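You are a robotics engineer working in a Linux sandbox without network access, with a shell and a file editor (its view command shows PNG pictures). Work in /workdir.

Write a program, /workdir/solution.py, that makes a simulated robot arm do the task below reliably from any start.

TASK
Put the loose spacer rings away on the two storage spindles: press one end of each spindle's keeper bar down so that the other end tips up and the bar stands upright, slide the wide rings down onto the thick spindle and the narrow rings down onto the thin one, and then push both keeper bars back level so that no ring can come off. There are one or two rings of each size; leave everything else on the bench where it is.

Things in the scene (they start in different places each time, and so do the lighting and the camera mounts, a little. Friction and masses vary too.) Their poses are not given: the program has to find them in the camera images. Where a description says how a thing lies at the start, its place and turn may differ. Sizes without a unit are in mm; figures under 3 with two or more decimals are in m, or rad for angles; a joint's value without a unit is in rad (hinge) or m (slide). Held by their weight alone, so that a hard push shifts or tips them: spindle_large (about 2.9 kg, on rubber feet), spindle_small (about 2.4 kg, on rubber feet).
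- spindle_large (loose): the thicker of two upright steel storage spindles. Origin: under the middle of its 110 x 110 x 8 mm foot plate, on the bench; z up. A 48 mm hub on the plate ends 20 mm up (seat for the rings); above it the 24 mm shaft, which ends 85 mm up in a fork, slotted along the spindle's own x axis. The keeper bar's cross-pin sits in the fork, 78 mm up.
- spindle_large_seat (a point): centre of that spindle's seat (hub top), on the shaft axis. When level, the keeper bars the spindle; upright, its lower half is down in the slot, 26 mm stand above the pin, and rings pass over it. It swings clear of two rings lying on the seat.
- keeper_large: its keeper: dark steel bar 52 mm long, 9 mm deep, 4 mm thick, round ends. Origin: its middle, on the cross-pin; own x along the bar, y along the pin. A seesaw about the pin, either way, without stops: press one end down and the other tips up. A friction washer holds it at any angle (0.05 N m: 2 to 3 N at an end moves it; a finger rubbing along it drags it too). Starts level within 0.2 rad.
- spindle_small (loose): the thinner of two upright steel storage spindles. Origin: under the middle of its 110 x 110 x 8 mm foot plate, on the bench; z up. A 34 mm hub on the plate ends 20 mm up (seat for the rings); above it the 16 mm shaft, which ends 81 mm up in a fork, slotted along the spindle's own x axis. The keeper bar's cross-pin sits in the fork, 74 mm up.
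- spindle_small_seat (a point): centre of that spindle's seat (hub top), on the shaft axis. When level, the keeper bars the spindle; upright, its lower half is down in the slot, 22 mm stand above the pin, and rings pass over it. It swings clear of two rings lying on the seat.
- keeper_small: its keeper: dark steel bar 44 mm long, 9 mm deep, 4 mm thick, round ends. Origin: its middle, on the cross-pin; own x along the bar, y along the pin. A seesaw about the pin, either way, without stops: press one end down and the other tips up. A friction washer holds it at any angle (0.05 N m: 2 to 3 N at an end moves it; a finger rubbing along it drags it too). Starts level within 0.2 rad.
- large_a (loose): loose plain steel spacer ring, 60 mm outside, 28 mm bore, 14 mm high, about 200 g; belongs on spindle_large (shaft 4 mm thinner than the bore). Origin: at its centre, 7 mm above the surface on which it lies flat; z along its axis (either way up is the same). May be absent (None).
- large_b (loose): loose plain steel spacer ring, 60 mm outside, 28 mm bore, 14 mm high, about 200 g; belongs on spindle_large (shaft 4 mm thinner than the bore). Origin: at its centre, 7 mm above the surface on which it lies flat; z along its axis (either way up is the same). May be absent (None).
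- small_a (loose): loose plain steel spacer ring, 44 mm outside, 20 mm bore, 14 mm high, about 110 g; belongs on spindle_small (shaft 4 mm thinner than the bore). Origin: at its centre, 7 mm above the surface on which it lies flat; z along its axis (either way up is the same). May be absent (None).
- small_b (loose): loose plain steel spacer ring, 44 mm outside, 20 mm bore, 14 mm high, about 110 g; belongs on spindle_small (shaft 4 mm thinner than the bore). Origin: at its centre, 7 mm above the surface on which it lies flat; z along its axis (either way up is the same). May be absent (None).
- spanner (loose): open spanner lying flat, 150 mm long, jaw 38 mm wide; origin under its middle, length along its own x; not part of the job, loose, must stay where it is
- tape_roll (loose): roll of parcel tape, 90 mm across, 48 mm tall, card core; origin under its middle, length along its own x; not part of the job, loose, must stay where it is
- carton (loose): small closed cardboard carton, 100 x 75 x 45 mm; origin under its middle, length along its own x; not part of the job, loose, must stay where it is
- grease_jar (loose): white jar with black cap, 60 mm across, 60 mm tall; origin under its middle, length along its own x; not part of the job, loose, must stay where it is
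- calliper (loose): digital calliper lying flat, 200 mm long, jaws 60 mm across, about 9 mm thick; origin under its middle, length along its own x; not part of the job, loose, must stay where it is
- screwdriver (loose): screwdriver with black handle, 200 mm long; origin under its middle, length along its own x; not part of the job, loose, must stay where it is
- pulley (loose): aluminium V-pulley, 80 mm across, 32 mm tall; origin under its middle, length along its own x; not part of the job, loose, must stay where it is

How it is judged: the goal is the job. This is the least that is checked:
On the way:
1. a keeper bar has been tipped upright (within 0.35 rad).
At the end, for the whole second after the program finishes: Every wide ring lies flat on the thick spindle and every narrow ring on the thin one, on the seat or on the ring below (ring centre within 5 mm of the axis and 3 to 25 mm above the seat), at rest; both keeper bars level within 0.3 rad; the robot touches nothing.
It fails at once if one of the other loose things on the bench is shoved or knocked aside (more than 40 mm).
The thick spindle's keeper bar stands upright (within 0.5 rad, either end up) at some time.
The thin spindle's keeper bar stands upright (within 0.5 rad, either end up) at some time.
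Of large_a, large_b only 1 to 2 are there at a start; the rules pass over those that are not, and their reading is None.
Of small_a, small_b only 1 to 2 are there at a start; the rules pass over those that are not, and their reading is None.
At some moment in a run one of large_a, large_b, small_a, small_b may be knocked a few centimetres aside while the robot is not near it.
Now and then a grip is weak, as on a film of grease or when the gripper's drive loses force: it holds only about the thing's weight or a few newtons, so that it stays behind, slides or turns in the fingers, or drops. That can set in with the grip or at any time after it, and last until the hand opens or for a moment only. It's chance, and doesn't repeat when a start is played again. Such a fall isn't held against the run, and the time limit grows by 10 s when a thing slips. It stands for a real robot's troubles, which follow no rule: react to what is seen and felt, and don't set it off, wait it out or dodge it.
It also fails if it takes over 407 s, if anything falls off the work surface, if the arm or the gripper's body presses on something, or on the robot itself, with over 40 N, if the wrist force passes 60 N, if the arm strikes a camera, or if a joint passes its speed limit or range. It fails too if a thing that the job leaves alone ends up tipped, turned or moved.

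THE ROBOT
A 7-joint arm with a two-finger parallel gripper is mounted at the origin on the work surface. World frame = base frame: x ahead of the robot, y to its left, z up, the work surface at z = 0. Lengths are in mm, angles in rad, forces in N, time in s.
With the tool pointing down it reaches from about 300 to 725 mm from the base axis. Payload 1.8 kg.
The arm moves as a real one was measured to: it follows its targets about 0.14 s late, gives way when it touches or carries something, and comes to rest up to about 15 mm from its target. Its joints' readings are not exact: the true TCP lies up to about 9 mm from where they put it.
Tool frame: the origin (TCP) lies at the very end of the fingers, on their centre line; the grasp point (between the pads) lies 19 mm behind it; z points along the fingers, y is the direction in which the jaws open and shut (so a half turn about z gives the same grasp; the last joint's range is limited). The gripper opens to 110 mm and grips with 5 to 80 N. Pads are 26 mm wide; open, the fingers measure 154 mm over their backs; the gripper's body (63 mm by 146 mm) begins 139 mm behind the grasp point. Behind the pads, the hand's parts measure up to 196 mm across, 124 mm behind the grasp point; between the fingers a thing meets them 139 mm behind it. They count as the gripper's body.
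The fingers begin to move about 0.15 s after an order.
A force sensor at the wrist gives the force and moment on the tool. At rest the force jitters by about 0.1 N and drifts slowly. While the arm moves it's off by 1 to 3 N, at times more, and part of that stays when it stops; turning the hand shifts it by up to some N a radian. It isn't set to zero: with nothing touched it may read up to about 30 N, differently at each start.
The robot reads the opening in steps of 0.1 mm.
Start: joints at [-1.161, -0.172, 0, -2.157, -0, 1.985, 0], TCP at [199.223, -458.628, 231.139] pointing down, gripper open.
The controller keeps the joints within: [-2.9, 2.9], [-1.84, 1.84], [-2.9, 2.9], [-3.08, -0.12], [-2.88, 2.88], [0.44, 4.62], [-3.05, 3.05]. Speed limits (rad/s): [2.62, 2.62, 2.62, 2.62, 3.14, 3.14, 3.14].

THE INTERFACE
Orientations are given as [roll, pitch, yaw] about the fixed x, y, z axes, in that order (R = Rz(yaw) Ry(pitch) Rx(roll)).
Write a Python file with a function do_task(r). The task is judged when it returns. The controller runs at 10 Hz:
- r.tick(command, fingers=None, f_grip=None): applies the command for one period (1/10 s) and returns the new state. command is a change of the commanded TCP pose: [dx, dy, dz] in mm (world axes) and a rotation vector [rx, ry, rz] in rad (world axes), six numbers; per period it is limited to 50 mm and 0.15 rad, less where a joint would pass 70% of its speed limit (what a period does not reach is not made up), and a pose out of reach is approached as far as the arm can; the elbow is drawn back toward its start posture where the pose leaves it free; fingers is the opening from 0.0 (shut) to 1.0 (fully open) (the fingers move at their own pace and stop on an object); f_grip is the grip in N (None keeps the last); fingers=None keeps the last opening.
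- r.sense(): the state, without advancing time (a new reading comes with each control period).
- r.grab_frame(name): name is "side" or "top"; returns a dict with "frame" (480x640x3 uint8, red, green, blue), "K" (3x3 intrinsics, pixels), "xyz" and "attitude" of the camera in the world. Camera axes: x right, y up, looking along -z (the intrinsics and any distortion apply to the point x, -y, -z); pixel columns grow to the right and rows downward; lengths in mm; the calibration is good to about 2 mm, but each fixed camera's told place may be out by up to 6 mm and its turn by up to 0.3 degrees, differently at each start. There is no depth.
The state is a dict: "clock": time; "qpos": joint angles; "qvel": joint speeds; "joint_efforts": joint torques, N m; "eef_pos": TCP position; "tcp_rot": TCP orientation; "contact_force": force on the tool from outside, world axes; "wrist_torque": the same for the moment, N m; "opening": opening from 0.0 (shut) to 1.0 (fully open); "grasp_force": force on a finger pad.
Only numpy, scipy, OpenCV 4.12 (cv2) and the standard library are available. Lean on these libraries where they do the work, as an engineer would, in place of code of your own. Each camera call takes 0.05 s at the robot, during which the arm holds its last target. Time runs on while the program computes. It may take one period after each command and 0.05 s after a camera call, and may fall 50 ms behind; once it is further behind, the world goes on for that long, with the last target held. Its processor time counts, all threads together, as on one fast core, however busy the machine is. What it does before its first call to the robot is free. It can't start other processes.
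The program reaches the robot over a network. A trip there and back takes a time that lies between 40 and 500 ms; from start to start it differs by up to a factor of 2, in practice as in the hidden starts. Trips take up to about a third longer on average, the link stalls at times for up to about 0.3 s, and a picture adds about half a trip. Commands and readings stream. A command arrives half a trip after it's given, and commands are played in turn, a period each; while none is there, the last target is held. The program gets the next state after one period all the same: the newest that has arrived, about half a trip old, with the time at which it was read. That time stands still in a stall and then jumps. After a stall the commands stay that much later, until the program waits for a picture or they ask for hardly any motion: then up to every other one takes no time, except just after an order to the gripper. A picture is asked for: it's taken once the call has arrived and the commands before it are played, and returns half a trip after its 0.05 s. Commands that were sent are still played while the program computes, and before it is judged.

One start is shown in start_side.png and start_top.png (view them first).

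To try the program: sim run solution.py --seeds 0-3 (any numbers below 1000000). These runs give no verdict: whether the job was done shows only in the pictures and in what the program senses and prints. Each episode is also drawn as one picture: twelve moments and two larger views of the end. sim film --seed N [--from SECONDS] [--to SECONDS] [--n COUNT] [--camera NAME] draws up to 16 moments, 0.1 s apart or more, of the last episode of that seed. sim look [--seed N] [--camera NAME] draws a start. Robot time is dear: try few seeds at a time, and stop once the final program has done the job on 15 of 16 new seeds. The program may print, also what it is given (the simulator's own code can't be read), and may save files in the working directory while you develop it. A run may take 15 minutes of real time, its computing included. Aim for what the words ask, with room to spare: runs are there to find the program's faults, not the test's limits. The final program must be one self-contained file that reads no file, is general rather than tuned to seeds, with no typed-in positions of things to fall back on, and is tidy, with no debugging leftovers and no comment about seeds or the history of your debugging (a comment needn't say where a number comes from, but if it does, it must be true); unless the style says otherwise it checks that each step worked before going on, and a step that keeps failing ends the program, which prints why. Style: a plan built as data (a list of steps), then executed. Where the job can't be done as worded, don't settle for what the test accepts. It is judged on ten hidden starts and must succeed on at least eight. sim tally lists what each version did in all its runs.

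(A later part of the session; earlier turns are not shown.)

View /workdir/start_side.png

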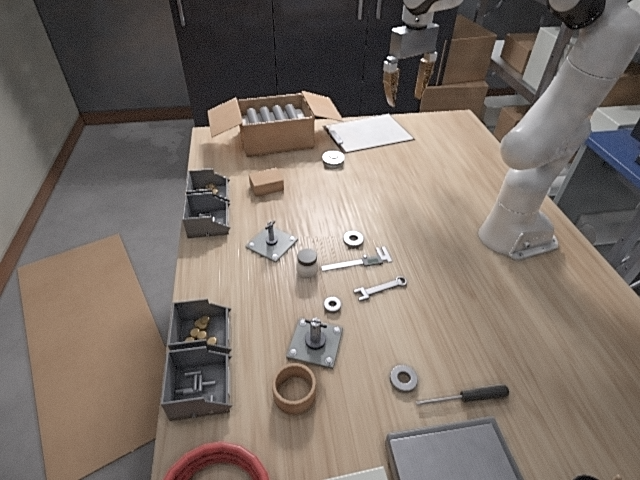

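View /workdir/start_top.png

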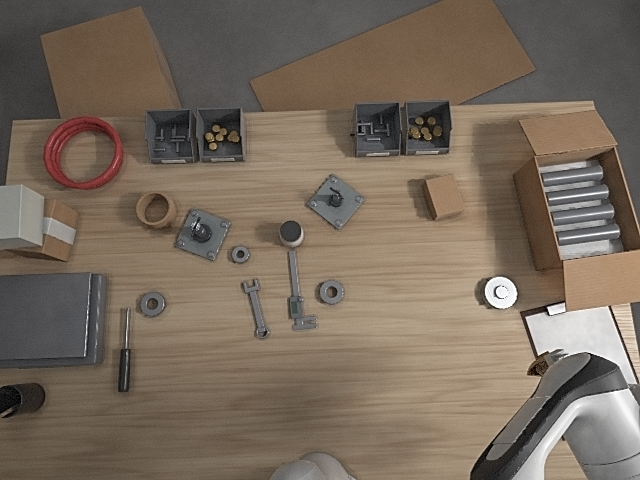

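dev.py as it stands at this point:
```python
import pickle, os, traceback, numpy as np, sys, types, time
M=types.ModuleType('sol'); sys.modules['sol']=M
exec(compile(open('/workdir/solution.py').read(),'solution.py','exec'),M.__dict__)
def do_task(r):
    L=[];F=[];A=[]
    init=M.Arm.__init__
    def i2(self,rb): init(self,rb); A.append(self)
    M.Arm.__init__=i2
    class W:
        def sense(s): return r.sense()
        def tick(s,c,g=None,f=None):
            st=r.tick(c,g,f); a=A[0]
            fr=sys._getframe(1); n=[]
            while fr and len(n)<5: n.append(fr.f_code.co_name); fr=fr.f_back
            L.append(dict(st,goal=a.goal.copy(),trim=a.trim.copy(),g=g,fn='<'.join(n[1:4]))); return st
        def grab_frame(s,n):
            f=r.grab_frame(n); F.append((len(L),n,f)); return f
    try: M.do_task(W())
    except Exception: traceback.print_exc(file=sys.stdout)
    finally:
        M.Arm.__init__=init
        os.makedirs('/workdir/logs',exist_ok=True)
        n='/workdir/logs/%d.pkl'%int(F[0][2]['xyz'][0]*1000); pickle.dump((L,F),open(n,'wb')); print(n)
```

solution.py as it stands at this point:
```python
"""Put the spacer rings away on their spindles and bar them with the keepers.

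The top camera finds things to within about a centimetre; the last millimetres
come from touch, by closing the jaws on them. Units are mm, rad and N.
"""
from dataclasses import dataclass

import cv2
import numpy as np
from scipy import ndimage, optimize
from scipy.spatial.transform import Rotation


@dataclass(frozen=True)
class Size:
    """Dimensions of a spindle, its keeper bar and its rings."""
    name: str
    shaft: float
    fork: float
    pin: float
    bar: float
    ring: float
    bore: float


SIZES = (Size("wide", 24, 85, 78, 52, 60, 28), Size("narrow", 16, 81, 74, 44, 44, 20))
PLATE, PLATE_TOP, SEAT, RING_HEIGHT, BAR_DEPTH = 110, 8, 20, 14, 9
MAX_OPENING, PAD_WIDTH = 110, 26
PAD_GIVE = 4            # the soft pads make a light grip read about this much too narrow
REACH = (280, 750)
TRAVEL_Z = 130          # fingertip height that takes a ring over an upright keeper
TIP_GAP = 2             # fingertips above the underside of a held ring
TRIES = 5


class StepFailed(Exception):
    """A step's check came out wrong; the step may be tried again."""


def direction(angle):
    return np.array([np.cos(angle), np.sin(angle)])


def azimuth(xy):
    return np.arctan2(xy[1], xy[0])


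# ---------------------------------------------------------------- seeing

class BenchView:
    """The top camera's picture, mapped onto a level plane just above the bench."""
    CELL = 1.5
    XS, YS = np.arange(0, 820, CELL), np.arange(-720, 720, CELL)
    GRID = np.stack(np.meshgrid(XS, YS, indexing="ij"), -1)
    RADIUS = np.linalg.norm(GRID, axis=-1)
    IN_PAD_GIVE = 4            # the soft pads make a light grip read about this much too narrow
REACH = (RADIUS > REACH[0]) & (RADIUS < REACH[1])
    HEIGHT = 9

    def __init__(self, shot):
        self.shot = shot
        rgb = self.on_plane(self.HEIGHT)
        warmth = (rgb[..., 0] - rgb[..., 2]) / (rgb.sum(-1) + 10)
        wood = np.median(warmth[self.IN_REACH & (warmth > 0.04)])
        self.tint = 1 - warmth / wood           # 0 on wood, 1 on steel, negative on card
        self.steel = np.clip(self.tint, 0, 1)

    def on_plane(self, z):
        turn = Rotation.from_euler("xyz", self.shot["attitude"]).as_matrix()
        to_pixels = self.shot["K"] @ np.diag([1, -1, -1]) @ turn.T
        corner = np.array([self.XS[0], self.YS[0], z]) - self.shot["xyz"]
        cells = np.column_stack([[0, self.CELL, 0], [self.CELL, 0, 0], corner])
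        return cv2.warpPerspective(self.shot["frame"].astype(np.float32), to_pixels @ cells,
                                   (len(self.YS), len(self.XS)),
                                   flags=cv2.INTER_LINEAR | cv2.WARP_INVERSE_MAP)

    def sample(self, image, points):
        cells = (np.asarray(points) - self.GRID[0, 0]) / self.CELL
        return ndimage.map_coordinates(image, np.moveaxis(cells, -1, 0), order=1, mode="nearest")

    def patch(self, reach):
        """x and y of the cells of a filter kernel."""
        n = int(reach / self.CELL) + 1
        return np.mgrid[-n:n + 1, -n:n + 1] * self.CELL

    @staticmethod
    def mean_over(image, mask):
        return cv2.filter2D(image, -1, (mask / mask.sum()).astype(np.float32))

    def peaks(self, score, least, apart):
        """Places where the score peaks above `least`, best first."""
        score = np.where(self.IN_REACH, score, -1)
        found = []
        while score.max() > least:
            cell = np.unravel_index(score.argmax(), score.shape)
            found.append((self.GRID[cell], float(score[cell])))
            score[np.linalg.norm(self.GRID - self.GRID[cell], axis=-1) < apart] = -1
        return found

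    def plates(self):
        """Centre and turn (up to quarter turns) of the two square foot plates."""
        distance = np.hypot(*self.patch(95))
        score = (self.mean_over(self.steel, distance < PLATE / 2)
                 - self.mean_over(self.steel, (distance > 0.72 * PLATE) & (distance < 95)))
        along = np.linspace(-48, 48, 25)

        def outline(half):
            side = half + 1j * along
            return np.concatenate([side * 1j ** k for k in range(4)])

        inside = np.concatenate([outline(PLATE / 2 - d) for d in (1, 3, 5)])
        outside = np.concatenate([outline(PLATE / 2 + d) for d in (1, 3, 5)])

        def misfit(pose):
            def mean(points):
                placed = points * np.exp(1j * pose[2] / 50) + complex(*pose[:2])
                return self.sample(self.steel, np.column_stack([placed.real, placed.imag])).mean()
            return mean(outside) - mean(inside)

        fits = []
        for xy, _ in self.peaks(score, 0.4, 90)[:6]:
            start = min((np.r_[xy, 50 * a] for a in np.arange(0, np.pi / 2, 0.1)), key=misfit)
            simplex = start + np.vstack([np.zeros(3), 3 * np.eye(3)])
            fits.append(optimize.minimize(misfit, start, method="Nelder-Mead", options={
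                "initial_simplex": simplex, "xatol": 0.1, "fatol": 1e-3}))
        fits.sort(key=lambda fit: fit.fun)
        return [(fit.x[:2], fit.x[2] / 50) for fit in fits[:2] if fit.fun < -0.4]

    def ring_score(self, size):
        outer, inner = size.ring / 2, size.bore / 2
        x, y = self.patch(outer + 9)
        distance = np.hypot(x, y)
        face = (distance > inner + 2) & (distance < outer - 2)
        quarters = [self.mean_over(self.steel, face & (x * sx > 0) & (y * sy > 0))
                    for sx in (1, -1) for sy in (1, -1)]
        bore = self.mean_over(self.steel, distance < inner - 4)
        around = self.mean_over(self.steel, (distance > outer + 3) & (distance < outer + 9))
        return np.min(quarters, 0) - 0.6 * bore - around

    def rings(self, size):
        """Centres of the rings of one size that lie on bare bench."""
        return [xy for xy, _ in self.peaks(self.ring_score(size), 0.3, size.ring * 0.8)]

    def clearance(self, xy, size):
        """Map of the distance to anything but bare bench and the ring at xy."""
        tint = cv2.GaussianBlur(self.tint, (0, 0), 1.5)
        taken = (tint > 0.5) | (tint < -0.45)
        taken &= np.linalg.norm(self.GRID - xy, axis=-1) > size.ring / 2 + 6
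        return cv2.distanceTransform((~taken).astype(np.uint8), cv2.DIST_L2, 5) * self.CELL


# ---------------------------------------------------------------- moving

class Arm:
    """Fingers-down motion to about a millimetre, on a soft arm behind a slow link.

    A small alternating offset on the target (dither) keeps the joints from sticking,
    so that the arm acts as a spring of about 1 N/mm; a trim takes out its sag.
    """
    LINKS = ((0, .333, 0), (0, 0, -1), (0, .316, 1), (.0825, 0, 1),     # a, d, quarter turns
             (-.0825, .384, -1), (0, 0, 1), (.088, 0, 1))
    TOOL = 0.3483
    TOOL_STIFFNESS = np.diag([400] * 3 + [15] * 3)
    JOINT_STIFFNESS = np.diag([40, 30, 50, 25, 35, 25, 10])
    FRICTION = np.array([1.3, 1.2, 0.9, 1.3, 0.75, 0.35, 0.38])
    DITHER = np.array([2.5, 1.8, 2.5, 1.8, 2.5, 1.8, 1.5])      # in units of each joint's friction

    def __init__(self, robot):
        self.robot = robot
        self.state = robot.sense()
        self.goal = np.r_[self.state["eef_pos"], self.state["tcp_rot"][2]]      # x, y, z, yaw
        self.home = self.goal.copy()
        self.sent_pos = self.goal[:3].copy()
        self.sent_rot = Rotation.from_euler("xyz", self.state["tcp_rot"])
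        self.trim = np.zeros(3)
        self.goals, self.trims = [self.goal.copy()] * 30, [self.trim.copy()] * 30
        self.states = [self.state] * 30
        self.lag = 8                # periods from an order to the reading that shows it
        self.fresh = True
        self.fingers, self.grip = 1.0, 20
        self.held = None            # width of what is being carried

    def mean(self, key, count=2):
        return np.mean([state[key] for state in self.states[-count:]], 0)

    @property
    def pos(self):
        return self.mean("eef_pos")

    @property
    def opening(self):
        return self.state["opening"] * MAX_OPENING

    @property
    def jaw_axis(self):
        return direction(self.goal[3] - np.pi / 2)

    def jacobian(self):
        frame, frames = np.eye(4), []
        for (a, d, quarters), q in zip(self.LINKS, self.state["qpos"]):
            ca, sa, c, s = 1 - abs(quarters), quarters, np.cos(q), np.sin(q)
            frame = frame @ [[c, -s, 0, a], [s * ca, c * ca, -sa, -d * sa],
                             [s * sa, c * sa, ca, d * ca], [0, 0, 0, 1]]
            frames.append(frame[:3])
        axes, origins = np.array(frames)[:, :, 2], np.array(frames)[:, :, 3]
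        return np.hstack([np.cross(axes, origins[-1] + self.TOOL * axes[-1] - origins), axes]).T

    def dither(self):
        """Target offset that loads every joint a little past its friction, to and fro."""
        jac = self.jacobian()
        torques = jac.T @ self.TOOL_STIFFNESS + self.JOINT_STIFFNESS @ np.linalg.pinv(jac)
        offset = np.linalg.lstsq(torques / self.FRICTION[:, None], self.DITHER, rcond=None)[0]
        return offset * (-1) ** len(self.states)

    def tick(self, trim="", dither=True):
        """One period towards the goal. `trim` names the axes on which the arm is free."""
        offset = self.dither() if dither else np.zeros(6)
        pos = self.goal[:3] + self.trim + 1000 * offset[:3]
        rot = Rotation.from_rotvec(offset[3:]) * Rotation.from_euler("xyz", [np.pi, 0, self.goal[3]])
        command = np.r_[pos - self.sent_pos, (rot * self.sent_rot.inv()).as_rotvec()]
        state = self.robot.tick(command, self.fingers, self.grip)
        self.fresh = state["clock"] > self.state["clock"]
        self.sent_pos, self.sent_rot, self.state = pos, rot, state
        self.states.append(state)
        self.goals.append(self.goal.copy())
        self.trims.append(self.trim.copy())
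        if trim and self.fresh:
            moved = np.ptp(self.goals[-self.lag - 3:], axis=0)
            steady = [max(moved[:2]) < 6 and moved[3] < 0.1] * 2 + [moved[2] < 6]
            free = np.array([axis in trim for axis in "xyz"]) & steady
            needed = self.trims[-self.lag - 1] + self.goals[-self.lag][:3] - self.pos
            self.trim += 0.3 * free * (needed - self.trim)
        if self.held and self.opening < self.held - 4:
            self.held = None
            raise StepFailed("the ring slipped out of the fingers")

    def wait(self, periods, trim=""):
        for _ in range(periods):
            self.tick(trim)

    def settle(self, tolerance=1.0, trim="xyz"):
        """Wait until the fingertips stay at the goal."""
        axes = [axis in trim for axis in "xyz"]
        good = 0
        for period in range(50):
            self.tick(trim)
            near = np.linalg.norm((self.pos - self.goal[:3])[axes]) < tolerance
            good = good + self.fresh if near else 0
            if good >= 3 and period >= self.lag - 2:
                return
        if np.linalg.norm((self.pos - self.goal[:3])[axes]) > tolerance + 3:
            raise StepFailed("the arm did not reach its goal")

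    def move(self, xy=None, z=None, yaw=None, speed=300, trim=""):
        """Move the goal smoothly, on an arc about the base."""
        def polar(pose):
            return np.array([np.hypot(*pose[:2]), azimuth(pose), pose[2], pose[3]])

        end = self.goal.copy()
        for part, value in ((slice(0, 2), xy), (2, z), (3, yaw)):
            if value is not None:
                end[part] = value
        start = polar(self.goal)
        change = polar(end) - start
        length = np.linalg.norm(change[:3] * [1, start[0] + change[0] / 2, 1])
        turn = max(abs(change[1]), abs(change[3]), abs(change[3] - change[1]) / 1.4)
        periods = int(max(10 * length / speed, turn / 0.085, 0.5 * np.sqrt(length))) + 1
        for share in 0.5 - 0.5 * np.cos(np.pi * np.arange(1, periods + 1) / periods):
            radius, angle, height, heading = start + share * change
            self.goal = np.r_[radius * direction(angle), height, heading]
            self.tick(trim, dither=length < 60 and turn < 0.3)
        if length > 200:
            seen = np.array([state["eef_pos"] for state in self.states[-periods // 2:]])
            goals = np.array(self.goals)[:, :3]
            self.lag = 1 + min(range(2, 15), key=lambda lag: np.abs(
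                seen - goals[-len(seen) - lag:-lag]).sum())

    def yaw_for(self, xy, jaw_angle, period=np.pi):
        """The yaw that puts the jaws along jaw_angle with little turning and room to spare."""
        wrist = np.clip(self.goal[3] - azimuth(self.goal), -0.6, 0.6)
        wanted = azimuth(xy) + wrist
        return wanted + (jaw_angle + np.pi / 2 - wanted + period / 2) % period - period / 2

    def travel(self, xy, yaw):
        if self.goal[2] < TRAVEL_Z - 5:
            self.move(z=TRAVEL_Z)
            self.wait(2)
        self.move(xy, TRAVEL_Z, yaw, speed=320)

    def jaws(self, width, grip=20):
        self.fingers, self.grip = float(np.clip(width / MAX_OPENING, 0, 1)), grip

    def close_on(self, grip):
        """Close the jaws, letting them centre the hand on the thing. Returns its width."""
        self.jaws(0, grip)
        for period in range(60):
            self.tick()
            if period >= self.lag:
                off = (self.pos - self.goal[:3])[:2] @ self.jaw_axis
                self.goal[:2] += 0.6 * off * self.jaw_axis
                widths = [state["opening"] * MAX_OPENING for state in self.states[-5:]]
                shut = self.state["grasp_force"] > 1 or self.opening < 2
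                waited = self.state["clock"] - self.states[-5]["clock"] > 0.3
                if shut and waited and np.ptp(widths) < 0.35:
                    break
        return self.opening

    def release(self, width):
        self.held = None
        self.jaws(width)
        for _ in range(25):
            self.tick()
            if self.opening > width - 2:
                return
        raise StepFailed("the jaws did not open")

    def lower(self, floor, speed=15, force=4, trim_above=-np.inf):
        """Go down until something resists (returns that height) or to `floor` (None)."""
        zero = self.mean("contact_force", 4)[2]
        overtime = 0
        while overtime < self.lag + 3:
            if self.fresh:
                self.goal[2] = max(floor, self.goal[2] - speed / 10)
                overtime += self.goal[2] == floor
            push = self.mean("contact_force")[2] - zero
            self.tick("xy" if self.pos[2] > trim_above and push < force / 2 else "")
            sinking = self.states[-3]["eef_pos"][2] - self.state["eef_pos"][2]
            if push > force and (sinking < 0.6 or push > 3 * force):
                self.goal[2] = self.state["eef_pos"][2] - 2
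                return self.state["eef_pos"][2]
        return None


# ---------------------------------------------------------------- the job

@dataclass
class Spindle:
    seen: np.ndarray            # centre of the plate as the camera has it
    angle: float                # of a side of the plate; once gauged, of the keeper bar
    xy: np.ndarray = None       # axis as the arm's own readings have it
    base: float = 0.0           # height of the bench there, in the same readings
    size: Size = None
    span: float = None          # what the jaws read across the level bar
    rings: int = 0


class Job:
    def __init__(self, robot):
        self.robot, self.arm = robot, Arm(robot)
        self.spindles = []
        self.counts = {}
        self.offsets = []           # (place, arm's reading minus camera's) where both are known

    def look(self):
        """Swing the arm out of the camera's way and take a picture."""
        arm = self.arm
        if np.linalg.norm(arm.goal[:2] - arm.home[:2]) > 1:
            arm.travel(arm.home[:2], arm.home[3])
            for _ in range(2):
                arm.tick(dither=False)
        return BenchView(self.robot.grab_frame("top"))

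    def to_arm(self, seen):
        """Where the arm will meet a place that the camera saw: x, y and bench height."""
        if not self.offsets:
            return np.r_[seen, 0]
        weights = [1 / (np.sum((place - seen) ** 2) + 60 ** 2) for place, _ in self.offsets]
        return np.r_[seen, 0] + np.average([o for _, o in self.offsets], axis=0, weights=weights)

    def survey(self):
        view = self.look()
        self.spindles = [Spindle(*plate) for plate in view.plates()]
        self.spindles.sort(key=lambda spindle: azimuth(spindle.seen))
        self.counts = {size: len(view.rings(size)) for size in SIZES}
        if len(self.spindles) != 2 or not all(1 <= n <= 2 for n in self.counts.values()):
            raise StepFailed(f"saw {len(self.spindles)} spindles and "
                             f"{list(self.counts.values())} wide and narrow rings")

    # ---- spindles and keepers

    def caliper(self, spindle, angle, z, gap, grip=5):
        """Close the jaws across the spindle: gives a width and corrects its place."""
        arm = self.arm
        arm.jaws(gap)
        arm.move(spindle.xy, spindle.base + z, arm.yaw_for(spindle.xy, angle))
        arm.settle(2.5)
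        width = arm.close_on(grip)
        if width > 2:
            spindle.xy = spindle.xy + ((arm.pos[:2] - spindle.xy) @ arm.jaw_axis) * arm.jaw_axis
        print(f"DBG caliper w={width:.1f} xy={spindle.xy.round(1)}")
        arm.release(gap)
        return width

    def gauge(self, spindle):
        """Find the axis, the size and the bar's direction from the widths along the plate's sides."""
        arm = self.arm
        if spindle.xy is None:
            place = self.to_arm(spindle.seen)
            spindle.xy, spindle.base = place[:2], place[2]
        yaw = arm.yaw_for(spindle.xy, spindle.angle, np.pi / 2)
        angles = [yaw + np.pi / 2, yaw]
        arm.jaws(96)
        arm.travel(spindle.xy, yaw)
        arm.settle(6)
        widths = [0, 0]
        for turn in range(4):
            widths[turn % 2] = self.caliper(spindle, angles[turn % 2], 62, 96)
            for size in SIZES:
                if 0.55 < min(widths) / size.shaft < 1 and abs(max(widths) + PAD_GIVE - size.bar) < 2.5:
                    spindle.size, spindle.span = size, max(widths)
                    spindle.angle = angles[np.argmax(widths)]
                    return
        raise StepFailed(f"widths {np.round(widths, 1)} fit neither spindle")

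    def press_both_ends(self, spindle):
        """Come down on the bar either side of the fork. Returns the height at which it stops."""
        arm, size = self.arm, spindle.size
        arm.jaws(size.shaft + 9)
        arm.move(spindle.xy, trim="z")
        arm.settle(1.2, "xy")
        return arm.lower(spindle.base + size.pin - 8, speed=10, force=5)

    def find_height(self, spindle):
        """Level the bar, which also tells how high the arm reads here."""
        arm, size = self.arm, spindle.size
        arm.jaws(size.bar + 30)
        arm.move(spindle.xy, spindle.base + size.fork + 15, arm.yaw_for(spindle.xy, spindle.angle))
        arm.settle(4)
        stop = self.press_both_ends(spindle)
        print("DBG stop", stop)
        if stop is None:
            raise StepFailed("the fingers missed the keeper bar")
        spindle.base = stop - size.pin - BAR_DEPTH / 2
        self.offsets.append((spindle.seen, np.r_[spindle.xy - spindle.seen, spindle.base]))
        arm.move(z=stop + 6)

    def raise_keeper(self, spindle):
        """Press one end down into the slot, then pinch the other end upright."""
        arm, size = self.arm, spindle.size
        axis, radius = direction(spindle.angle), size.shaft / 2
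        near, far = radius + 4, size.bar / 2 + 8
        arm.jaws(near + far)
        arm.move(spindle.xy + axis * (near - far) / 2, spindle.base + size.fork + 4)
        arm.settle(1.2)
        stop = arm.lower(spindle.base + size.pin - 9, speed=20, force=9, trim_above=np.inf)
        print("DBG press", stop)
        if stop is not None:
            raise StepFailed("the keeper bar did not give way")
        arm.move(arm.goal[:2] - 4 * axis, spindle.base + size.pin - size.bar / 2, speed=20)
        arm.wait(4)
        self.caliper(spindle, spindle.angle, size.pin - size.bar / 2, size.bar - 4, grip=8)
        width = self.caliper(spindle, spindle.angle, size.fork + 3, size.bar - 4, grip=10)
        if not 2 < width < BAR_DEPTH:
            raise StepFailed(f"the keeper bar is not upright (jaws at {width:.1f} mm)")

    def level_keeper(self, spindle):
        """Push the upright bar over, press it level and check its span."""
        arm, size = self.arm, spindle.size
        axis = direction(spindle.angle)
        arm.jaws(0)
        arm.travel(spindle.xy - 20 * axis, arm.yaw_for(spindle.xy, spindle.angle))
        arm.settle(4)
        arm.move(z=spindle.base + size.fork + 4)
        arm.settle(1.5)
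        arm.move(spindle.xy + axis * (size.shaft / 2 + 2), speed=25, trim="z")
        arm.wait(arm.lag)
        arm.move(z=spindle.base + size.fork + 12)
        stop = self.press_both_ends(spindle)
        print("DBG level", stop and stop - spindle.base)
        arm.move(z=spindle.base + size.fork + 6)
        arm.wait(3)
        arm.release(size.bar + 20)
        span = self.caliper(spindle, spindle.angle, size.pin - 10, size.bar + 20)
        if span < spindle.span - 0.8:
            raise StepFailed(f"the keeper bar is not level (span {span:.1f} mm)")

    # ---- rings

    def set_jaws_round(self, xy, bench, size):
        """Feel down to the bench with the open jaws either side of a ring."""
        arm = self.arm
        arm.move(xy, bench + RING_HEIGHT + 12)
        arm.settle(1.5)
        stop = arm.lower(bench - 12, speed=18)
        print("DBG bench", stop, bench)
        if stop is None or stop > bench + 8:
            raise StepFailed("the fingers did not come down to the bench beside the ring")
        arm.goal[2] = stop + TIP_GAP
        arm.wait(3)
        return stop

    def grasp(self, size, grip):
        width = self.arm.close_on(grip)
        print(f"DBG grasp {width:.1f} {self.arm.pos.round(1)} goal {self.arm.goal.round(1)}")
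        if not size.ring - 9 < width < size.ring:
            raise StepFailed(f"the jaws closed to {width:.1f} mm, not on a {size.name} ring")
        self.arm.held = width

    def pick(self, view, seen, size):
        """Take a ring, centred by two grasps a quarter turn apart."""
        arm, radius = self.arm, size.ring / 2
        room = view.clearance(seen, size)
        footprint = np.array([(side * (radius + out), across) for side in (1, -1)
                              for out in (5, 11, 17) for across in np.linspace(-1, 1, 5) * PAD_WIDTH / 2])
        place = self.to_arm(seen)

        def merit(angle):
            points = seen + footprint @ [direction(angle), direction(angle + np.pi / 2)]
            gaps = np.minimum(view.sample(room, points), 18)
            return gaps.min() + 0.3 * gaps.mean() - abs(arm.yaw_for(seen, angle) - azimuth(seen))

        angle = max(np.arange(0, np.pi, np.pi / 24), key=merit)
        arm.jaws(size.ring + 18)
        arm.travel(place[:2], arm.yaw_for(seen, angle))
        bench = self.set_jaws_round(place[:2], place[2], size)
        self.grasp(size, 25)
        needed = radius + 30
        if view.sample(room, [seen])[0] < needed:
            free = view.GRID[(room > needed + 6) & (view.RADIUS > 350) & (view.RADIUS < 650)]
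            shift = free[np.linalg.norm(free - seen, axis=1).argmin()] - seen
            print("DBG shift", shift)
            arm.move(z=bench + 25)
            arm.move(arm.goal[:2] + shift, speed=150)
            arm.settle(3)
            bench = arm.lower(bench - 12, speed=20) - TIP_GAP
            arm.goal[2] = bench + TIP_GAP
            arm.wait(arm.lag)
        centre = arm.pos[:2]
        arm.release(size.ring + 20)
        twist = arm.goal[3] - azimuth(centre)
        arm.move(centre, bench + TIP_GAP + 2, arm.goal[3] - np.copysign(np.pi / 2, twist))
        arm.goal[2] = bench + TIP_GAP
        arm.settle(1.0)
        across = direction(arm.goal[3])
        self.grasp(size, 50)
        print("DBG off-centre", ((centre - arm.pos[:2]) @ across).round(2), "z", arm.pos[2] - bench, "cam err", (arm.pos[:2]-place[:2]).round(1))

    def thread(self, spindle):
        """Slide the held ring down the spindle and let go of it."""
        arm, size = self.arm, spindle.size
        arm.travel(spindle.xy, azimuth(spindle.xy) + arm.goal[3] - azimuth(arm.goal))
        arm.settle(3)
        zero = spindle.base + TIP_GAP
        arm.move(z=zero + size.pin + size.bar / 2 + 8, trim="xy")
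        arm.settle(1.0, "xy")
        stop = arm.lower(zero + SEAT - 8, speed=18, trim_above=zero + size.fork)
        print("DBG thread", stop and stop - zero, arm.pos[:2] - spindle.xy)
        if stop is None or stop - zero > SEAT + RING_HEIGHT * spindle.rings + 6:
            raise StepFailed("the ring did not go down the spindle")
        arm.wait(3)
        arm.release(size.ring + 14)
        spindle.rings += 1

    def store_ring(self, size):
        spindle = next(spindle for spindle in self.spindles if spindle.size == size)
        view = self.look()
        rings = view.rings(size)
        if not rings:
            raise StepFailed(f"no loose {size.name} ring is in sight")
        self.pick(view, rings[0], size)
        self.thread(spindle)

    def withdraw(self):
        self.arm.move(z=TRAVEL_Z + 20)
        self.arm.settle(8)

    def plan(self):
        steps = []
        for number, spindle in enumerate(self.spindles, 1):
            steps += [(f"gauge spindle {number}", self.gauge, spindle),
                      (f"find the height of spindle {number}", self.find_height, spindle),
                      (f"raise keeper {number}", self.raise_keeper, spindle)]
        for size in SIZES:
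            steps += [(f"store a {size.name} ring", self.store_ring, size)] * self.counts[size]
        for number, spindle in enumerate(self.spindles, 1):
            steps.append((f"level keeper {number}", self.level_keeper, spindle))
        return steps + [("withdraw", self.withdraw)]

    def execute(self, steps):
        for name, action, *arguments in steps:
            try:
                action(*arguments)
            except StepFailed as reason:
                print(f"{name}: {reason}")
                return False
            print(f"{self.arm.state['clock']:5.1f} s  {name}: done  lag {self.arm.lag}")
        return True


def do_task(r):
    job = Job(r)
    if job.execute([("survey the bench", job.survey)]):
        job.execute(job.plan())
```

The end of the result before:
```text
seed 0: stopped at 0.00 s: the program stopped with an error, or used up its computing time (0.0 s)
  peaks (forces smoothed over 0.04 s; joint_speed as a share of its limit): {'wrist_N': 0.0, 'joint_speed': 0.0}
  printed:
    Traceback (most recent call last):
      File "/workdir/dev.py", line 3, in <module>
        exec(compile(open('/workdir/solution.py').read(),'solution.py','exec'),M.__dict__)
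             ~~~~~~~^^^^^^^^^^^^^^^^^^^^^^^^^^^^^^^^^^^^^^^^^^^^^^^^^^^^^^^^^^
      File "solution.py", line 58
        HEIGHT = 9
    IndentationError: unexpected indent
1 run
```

```bash
cd /workdir; python3 - <<'E'
s=open('solution.py').read()
s=s.replace("    IN_PAD_GIVE = 4            # the soft pads make a light grip read about this much too narrow\nREACH =","    IN_REACH =")
open('solution.py','w').write(s)
E
python3 -c "import solution" && sim run dev.py --seeds 0-0
```

```text
seed 0: ran (57.0 s, 0.82 s of it while the program computed)
  peaks (forces smoothed over 0.04 s; joint_speed as a share of its limit): {'wrist_N': 8.75, 'joint_speed': 0.39}
  printed:
      0.0 s  survey the bench: done  lag 8
    DBG caliper w=10.4 xy=[692.5 -45.8]
    DBG caliper w=40.2 xy=[694.3 -44.2]
     13.1 s  gauge spindle 1: done  lag 5
    DBG stop 82.55754343866276
     18.0 s  find the height of spindle 1: done  lag 5
    DBG press None
    DBG caliper w=11.5 xy=[694.3 -44.2]
    DBG caliper w=6.4 xy=[693.4 -45. ]
     31.3 s  raise keeper 1: done  lag 5
    DBG caliper w=47.7 xy=[700.8 151.5]
    DBG caliper w=16.2 xy=[698.7 151.4]
     45.6 s  gauge spindle 2: done  lag 5
    DBG stop None
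    find the height of spindle 2: the fingers missed the keeper bar
    /workdir/logs/308390.pkl
seed 0 drawn, picture: /workdir/pics/film_18_0.png
1 run
```

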